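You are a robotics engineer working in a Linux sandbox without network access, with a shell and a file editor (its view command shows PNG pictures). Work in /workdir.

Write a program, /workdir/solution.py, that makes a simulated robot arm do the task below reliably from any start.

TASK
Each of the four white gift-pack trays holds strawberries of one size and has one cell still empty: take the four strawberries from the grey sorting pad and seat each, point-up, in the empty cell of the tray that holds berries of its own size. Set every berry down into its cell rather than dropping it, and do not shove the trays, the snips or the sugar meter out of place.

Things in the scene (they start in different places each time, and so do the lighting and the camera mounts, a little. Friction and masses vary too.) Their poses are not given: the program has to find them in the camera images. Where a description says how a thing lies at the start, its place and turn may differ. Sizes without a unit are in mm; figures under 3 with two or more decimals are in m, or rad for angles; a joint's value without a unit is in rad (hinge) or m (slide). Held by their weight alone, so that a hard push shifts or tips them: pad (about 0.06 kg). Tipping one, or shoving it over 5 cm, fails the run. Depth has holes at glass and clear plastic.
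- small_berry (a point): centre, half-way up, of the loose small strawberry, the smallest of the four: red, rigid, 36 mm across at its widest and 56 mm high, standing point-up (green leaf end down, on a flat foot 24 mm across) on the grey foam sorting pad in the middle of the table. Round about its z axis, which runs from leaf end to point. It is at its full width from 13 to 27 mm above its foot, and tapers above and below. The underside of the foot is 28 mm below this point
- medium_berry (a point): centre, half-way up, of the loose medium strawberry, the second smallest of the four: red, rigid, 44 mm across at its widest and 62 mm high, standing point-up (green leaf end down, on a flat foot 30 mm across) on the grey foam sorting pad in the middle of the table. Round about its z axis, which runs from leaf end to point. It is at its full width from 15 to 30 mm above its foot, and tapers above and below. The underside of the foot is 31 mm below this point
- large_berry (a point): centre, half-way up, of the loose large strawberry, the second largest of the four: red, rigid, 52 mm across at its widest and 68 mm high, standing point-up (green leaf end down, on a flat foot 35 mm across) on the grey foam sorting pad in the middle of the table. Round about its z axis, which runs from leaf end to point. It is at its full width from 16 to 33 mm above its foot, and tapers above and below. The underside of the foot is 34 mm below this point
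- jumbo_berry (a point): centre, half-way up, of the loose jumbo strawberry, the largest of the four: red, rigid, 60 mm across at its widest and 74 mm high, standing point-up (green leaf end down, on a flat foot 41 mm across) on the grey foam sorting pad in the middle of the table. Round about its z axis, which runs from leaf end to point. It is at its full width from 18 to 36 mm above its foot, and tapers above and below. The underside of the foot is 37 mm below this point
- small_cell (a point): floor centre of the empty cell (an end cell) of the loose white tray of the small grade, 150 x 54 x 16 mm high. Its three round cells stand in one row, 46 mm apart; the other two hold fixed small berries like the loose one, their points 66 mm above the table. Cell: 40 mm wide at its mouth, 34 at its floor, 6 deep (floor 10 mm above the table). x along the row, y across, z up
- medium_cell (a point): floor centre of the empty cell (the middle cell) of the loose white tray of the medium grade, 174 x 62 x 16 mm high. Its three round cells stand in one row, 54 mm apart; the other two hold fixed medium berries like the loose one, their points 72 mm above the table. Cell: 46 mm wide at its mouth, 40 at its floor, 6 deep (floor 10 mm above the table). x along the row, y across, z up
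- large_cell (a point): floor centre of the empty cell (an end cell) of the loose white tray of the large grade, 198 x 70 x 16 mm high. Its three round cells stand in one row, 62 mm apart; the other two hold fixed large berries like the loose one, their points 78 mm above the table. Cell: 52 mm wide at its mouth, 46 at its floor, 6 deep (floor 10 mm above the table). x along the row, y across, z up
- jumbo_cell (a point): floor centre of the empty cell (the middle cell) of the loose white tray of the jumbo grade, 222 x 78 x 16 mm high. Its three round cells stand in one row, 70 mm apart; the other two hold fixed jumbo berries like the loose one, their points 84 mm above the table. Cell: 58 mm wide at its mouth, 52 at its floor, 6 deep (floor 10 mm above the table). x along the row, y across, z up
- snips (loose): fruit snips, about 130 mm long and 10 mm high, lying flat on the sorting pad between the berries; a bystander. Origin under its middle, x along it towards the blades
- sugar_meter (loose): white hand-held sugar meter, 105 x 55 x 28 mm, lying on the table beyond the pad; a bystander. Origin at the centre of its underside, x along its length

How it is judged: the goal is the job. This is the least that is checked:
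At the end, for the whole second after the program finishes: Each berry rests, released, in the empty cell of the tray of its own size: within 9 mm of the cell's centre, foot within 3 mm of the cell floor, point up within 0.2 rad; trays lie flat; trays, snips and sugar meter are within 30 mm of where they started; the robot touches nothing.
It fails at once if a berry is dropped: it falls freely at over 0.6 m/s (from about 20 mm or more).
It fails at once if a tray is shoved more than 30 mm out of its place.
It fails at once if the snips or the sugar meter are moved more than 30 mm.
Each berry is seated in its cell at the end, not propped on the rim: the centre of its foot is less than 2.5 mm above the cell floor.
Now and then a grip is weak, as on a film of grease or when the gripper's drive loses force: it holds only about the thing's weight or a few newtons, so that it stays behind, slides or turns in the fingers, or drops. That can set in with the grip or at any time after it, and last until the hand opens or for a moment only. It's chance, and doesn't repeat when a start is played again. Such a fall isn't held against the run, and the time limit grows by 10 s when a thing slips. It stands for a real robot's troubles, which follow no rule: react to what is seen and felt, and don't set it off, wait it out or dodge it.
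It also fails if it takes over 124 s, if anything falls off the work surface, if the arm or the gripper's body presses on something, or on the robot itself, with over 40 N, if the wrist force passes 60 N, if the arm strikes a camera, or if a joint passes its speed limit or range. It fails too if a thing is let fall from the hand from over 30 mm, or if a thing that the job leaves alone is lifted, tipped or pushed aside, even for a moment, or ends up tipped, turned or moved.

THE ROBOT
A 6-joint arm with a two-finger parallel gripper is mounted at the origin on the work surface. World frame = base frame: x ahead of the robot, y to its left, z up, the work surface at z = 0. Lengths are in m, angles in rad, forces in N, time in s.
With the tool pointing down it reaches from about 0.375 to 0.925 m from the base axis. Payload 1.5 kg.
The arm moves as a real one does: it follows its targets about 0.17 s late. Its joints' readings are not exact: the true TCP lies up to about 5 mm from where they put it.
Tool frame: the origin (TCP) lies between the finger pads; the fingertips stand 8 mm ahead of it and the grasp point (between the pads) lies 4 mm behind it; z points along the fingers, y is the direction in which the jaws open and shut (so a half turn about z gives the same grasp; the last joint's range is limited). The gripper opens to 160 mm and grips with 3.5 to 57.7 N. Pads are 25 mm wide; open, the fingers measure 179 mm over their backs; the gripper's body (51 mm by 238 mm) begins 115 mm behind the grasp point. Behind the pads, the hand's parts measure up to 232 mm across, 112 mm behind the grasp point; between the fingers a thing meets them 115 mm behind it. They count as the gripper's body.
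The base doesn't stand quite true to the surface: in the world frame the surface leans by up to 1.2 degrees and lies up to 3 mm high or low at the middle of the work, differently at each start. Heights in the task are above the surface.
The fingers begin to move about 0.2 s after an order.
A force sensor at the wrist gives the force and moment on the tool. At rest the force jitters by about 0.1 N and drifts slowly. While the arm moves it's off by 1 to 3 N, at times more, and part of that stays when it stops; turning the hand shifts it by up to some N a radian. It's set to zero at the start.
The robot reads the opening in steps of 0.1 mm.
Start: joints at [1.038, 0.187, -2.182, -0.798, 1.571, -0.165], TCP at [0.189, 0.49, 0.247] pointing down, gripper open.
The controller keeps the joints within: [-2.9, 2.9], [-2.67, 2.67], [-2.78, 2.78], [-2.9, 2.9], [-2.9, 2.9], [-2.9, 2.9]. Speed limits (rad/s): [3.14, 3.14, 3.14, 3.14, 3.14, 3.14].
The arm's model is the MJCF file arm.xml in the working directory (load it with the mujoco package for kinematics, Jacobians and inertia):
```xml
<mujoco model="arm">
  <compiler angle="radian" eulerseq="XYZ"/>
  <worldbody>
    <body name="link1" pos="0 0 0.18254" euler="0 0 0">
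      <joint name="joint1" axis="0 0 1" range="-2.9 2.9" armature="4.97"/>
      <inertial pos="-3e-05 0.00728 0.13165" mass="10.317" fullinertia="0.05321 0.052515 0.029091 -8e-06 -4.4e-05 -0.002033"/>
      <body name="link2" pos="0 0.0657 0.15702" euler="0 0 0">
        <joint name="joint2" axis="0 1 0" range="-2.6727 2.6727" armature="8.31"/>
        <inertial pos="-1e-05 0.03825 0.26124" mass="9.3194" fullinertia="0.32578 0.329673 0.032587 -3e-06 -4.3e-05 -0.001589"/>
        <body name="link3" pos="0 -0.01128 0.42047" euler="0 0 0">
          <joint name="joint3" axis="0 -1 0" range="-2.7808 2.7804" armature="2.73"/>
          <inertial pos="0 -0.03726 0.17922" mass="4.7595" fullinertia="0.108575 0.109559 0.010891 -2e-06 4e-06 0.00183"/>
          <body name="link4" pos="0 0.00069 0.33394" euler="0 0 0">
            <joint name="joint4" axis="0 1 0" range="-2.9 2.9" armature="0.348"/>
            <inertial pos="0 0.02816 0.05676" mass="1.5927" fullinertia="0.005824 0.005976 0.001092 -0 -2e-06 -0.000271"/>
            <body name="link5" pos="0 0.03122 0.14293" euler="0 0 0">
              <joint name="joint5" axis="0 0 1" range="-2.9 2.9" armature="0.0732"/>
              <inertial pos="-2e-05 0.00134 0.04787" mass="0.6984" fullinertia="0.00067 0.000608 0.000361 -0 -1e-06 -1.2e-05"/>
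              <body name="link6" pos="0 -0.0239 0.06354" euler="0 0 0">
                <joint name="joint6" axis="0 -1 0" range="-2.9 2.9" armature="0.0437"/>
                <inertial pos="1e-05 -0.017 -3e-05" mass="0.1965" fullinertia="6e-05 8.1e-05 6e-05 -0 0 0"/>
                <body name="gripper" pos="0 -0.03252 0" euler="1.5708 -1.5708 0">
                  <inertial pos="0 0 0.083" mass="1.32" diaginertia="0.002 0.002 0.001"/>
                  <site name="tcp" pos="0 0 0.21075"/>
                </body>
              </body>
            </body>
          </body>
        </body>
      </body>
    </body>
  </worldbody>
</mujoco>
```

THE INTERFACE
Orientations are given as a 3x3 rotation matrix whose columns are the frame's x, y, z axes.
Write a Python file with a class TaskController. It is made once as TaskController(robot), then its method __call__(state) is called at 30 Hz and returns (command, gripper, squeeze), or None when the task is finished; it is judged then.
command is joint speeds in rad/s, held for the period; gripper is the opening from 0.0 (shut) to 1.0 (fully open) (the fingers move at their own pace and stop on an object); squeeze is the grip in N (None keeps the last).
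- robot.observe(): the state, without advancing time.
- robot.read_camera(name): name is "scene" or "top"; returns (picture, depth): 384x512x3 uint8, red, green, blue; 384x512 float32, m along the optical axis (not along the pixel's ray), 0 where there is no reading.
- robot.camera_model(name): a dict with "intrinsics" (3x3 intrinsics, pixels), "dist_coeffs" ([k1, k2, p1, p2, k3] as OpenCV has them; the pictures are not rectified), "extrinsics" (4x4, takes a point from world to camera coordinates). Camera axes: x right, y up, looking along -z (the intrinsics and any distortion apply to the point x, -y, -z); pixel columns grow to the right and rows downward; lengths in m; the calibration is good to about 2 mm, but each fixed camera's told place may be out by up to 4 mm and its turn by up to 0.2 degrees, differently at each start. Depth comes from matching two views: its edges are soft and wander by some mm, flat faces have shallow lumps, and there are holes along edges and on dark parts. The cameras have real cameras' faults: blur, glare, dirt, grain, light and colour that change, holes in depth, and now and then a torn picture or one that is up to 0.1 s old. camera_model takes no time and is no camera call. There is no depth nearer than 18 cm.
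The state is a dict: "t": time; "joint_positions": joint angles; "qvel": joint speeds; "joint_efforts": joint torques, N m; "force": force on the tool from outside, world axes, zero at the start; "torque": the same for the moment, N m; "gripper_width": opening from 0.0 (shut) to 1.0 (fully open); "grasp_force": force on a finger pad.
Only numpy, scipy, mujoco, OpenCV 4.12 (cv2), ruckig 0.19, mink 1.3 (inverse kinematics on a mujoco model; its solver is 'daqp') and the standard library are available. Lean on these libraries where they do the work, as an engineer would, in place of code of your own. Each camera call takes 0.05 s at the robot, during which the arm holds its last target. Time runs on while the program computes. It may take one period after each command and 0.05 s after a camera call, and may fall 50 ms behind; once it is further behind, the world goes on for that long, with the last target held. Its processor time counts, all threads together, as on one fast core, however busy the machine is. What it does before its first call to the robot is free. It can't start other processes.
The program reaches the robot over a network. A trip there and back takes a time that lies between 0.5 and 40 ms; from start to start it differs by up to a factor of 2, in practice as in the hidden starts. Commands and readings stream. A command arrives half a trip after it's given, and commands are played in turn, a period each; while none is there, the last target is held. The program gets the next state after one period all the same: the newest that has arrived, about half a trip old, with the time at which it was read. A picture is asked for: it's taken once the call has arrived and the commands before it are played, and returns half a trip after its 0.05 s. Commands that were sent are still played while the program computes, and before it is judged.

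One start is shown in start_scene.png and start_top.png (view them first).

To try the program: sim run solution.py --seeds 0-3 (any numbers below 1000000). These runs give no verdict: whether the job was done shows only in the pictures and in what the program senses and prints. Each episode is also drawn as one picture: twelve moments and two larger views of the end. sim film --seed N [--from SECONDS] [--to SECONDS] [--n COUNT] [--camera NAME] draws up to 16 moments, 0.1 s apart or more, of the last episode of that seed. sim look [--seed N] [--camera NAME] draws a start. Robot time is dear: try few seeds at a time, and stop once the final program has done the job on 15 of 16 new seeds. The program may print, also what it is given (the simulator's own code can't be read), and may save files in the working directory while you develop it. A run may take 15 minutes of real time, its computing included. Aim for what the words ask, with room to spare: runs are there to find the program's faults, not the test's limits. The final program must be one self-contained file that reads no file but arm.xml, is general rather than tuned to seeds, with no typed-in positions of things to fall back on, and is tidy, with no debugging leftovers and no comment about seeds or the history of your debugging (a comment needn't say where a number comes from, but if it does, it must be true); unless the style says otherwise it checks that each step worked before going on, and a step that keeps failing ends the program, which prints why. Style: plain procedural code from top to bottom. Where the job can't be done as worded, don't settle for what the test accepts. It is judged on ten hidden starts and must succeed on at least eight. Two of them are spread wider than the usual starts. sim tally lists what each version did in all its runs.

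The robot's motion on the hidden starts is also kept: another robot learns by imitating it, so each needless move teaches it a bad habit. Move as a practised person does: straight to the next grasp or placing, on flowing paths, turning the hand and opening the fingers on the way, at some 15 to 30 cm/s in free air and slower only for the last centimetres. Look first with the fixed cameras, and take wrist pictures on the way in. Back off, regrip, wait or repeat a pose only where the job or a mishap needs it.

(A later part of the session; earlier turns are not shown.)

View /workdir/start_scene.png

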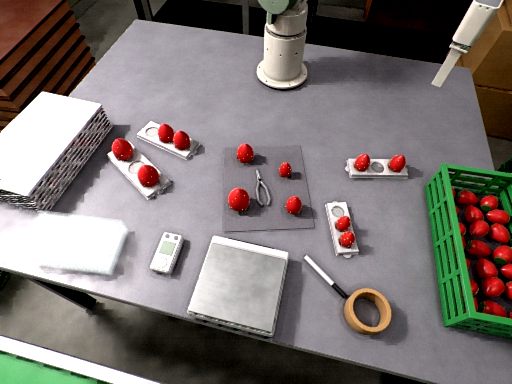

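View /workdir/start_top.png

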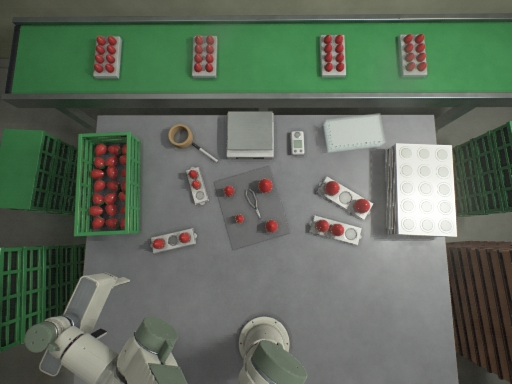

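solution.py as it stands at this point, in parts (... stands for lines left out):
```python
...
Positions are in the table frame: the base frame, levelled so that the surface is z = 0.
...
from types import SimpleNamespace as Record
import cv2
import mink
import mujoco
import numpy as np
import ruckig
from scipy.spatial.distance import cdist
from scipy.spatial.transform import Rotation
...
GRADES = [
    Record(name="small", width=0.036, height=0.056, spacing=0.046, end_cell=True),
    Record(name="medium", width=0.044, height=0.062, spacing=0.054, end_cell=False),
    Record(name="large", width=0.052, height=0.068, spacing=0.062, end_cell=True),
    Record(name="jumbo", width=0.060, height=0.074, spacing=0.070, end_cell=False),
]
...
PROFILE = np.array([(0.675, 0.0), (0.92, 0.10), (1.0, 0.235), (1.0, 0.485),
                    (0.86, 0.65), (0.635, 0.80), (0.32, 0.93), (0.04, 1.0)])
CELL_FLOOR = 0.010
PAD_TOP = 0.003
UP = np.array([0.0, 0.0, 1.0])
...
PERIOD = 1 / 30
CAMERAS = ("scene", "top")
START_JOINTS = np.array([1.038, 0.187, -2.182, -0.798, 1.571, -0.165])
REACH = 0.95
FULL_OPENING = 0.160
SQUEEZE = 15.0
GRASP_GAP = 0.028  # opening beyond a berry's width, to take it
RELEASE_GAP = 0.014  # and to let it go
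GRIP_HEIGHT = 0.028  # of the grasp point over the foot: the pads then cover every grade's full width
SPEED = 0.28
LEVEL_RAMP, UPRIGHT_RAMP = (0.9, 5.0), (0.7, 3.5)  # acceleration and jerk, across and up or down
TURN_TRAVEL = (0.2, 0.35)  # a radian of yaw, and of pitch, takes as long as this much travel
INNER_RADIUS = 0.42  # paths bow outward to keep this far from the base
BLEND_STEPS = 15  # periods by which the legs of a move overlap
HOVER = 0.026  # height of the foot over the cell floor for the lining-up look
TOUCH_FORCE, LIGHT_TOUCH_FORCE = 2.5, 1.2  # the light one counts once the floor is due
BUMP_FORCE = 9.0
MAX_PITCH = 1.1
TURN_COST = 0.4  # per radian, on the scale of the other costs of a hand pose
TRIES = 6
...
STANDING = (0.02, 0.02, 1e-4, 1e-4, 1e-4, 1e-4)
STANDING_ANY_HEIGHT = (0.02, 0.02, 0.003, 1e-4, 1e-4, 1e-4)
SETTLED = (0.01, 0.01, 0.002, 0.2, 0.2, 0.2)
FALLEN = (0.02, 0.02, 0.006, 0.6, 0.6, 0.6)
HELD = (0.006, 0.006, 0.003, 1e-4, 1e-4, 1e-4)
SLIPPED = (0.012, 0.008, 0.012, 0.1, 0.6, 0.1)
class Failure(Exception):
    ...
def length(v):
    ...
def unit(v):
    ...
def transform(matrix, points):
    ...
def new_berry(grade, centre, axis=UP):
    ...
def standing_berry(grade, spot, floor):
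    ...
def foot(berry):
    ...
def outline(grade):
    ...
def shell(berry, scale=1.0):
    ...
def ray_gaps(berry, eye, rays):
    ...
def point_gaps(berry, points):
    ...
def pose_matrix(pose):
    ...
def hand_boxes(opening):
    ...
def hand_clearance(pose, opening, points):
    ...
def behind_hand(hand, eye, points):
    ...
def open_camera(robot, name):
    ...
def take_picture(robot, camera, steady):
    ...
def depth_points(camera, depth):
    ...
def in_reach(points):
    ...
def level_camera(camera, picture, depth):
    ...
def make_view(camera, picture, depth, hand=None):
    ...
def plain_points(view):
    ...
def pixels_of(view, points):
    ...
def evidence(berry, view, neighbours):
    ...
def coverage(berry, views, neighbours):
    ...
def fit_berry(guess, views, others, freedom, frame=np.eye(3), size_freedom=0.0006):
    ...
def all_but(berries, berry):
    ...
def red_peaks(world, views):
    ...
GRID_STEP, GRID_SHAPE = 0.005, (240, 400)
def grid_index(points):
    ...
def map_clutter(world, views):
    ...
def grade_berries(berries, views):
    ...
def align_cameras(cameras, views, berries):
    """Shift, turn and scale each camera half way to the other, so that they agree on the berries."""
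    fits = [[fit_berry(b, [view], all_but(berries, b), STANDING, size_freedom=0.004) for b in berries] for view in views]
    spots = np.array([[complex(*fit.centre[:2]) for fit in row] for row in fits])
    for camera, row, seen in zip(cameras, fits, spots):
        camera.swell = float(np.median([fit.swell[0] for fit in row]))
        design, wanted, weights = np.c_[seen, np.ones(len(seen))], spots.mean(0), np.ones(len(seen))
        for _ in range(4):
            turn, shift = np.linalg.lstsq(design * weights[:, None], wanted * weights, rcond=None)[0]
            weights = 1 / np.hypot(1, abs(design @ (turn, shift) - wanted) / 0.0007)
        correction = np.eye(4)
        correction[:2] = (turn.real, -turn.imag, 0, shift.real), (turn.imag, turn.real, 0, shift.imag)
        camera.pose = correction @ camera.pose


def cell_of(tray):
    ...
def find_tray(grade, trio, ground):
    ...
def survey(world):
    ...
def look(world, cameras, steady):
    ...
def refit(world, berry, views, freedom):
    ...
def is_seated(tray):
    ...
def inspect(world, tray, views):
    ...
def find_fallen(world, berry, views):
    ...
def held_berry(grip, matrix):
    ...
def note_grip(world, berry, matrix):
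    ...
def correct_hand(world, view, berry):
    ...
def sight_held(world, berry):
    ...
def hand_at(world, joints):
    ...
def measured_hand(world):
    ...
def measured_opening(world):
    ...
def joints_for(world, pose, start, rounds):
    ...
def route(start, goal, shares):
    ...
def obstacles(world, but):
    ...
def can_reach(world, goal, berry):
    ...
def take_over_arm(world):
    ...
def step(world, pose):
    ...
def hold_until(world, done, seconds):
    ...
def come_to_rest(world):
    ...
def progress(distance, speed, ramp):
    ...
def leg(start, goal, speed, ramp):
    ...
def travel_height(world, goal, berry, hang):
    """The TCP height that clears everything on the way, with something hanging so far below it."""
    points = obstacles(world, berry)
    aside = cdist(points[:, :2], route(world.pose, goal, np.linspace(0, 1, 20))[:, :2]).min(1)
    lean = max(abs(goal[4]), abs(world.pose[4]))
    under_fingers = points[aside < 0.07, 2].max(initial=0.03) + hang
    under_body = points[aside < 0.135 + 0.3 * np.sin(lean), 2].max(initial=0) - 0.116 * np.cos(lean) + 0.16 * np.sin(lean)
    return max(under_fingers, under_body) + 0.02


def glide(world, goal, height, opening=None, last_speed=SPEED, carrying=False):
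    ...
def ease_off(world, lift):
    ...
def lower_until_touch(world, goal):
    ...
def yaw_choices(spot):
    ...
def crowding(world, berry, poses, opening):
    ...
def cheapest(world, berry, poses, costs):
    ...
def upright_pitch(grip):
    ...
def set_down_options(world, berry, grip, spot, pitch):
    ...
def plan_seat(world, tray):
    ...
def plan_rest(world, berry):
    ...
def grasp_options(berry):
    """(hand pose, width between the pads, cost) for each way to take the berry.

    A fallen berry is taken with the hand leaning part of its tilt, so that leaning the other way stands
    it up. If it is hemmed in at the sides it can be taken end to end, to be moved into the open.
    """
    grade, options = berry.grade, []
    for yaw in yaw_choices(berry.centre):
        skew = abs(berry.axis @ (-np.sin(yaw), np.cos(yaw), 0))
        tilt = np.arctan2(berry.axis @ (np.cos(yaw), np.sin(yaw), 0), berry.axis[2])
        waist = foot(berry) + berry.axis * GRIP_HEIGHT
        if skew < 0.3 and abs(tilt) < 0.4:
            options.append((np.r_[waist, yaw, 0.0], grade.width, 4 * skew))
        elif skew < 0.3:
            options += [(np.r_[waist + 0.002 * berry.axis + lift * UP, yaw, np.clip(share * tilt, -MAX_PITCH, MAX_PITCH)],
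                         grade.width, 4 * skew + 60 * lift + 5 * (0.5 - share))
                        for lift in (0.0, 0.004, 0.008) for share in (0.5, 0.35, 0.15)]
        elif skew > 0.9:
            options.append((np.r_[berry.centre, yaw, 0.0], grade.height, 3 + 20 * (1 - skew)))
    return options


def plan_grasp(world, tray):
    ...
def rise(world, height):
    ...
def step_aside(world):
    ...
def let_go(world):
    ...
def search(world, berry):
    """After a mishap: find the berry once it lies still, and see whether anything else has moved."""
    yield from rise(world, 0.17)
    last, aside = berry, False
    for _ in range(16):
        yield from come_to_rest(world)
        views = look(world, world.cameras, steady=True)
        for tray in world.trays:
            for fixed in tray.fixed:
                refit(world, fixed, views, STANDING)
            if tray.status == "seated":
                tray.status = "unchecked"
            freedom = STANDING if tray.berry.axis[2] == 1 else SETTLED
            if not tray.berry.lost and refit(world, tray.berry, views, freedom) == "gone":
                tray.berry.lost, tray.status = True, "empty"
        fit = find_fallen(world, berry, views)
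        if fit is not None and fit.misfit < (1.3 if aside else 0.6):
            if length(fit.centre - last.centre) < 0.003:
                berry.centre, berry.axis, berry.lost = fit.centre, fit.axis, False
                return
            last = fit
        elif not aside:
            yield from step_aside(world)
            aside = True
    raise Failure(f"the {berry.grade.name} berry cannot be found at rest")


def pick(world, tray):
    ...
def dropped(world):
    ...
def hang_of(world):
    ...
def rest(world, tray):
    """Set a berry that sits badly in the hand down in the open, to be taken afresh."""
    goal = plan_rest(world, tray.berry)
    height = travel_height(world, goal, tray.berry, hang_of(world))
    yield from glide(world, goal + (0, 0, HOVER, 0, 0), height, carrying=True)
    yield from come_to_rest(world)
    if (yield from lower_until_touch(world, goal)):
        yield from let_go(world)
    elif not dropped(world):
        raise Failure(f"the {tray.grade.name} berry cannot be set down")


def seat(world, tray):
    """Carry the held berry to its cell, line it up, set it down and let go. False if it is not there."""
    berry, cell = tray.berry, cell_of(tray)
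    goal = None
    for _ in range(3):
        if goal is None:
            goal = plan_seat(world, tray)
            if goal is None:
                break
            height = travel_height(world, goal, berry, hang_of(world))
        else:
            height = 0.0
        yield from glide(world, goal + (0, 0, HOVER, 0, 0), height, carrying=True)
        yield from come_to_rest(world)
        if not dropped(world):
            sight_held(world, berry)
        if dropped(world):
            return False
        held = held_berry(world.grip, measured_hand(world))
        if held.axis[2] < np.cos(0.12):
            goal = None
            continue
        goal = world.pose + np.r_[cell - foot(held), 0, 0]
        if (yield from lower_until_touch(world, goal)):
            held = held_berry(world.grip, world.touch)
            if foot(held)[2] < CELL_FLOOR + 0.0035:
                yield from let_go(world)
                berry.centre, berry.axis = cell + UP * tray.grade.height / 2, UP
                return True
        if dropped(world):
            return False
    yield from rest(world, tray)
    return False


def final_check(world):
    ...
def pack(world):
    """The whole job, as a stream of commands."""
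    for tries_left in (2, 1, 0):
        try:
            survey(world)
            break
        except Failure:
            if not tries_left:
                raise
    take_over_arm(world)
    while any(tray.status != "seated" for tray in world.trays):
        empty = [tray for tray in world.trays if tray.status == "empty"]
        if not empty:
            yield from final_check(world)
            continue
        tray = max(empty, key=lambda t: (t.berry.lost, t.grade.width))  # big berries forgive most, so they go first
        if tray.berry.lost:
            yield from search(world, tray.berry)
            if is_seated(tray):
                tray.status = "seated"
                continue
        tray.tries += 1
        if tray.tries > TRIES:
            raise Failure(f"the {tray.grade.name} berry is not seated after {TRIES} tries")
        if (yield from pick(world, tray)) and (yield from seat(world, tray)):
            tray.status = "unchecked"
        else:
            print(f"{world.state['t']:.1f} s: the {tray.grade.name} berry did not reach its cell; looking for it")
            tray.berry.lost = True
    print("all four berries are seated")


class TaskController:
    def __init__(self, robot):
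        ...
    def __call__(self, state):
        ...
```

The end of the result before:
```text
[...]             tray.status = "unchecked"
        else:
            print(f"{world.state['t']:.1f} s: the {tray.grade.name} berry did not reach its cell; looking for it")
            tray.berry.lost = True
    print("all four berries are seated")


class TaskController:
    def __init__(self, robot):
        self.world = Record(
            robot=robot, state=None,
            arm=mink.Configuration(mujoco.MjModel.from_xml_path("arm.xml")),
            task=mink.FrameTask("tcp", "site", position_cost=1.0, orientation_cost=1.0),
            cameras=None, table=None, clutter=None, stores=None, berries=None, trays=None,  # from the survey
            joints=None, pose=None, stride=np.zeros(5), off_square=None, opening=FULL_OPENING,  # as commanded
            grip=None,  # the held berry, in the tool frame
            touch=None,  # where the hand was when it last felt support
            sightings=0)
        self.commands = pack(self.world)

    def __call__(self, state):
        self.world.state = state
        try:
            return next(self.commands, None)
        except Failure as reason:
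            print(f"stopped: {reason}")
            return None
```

```bash
cd /workdir; python - <<'E'
s=open('solution.py').read()
def rep(a,b):
    global s
    assert s.count(a)==1,a
    s=s.replace(a,b)
t='''        tray.tries += 1
        if tray.tries > TRIES:
            raise Failure(f"the {tray.grade.name} berry is not seated after {TRIES} tries")
'''
rep(t,'');rep("        if tray.berry.lost:\n            yield from search",t+"        if tray.berry.lost:\n            yield from search")
rep("tray.berry.axis[2] == 1","tray.berry.axis[2] > 0.9999")
rep('''        yield from glide(world, goal + (0, 0, HOVER, 0, 0), height, carrying=True)
        yield from come_to_rest(world)
        if not dropped''','''        arrived = yield from glide(world, goal + (0, 0, HOVER, 0, 0), height, carrying=True)
        yield from come_to_rest(world)
        if not dropped''')
rep("        if held.axis[2] < np.cos(0.12):","        if not arrived or held.axis[2] < np.cos(0.12):")
rep('''    under_body = points[aside < 0.135 + 0.3 * np.sin(lean), 2].max(initial=0) - 0.116 * np.cos(lean) + 0.16 * np.sin(lean)
''','''    body_rise = 0.116 * np.cos(lean) - 0.16 * np.sin(lean)  # a leaning hand brings the body and the wrist down
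    under_body = points[aside < 0.135 + 0.3 * np.sin(lean), 2].max(initial=0) - body_rise
''')
rep('''            options += [(np.r_[waist + 0.002 * berry.axis + lift * UP, yaw, np.clip(share * tilt, -MAX_PITCH, MAX_PITCH)],
                         grade.width, 4 * skew + 60 * lift + 5 * (0.5 - share))
                        for lift in (0.0, 0.004, 0.008) for share in (0.5, 0.35, 0.15)]
''','''            for share in (0.5, 0.35, 0.15):
                pitch = np.clip(share * tilt, -MAX_PITCH, MAX_PITCH)
                for lift in (0.0, 0.004, 0.008):
                    pose = np.r_[waist + 0.002 * berry.axis + lift * UP, yaw, pitch]
                    options.append((pose, grade.width, 4 * skew + 60 * lift + 5 * (0.5 - share)))
''')
rep('''    fits = [[fit_berry(b, [view], all_but(berries, b), STANDING, size_freedom=0.004) for b in berries] for view in views]
''','''    fits = [[fit_berry(b, [view], all_but(berries, b), STANDING, size_freedom=0.004) for b in berries]
            for view in views]
''')
open('solution.py','w').write(s)
E
cat solution.py dbg_tail.py > dbg.py; sim run dbg.py --seeds 40-41 | sed 's/np.float64//g;s/array//g'
```

```text
seed 40: ran (33.64 s, 0.6 s of it while the program computed)
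  peaks (forces smoothed over 0.04 s; joint_speed as a share of its limit): {'wrist_N': 10.99, 'joint_speed': 0.29}
  printed:
    0.0 grasp jumbo [ 631.9 -109.2   27. ] [41.8  0. ] clear 18 0.06
    4.9  seat [416.3 267.5  35. ] [41.3 -0. ] clear 9 w 59.1
          shift [-3.8 -0.2 -2.8]8.1  sight jumbo n 1 d [-3.2  1.4  1.6] mis 0.12 vis 0.57 grip [  1.7  -0.7 -16.3] tilt 0.00 w 59.1
    9.2  touch True -0.8
    9.5 grasp large [476.6  35.5  27. ] [-30.1   0. ] clear 20 0.052
    11.9  inspect jumbo seated foot [-0.4  0.2 -0.8] tilt 0.01 mis 0.10 vis 1.00 tray [ 0.8 -0.3]
    12.2  seat [558.5 204.8  34.9] [-31.4  -0.1] clear 10 w 51.1
          shift [-0.3 -0.3 -1.2]14.4  sight large n 1 d [ 0.2 -1.3 -0.9] mis 0.09 vis 0.82 grip [ 0.2  0.6 -9.4] tilt 0.00 w 51.1
    15.6  touch True -1.2
    15.9 grasp medium [435.9 -84.2  27. ] [-19.5   0. ] clear 27 0.044
    18.5  inspect large seated foot [ 1.5 -0.3 -0.6] tilt 0.03 mis 0.09 vis 0.95 tray [1.1 0.3]
    18.8  seat [ 377.2 -370.9   35.3] [-78.8  -0.2] clear 10 w 43.3
          shift [-0.1  0.7 -0.7]21.4  sight medium n 1 d [-0.3  1.6  0.1] mis 0.13 vis 0.30 grip [-2.7 -0.  -6.6] tilt 0.00 w 43.3
    22.6  touch True -0.0
    22.8 grasp small [620.6  47.1  27. ] [-116.    0.] clear 24 0.036
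    26.0  inspect medium seated foot [-0.8 -1.2 -0.6] tilt 0.00 mis 0.08 vis 1.00 tray [ 1.5 -2. ]
    26.3  seat [ 611.  -347.9   35. ] [-167.2    0. ] clear 10 w 34.8
          shift [-0.1  0.5 -0.5]29.2  sight small n 1 d [-2.4  1.9 -1.4] mis 0.11 vis 0.38 grip [ 1.9  1.8 -2.1] tilt -0.00 w 34.8
    30.4  touch True -1.5
    32.3  inspect small seated foot [ 0.8 -1.7 -0.7] tilt 0.01 mis 0.03 vis 1.00 tray [1.2 0.5]
    all four berries are seated
    force drops [] /workdir/runs/1799217461_12343.pkl
seed 41: ran (32.43 s, 0.45 s of it while the program computed)
  peaks (forces smoothed over 0.04 s; joint_speed as a share of its limit): {'wrist_N': 20.42, 'joint_speed': 0.59}
  printed:
    0.0 grasp jumbo [ 461.2 -131.8   27. ] [35.6  0. ] clear 24 0.06
    4.6  seat [ 607.4 -312.9   35.1] [32.9 -0.1] clear 10 w 59.5
          shift [-4.9  1.8 -1.8]7.0  sight jumbo n 1 d [-3.5  4.2 -1.8] mis 0.14 vis 0.86 grip [  2.2  -1.3 -12. ] tilt 0.00 w 59.5
    8.1  touch True -1.2
    8.4 grasp large [ 621.1 -124.7   27. ] [-28.5   0. ] clear 20 0.052
    10.7  inspect jumbo seated foot [ 0.2 -1.8 -0.8] tilt 0.05 mis 0.09 vis 0.93 tray [ 1.3 -0.8]
    11.1  seat [ 313.3 -279.6   35.2] [-16.   -0.1] clear 10 w 51.3
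          shift [0.1 0.6 0.9]13.9  sight large n 1 d [0.6 1.3 2.4] mis 0.11 vis 0.62 grip [ -0.6  -0.8 -10.3] tilt 0.00 w 51.3
    15.0  touch True 0.4
    15.2 grasp medium [657.6  -5.9  27. ] [-17.7   0. ] clear 16 0.044
    18.3  inspect large seated foot [ 0.2  0.7 -0.3] tilt 0.04 mis 0.09 vis 0.63 tray [-0.3  1.4]
    18.6  seat [655.8 278.9  34.8] [-62.9  -0.1] clear 10 w 43.3
          shift [ 0.1 -0.7  0.1]21.1  sight medium n 1 d [ 0.1 -1.4 -1.1] mis 0.11 vis 0.60 grip [ 0.2  0.4 -4.9] tilt 0.00 w 43.3
    22.4  touch True -2.3
    22.6 grasp small [447.   23.2  27. ] [-57.2   0. ] clear 20 0.036
    25.3  inspect medium seated foot [ 1.  -0.1 -0.9] tilt 0.03 mis 0.09 vis 1.00 tray [ 0.6 -0. ]
    25.6  seat [462.1 272.4  35.3] [-124.1   -0.1] clear 9 w 34.8
          shift [-0.1 -0.1  0.1]28.0  sight small n 1 d [-0.9 -0.9  0. ] mis 0.06 vis 0.11 grip [ 0.1  0.2 -2.6] tilt 0.00 w 34.8
    29.1  touch True -0.8
    31.1  inspect small seated foot [ 1.   0.  -0.1] tilt 0.04 mis 0.06 vis 1.00 tray [ 2.2 -0.1]
    all four berries are seated
    force drops [] /workdir/runs/1799217460_12344.pkl
seed 40 drawn, picture: /workdir/pics/film_39_40.png
seed 41 drawn, picture: /workdir/pics/film_39_41.png
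2 run
```

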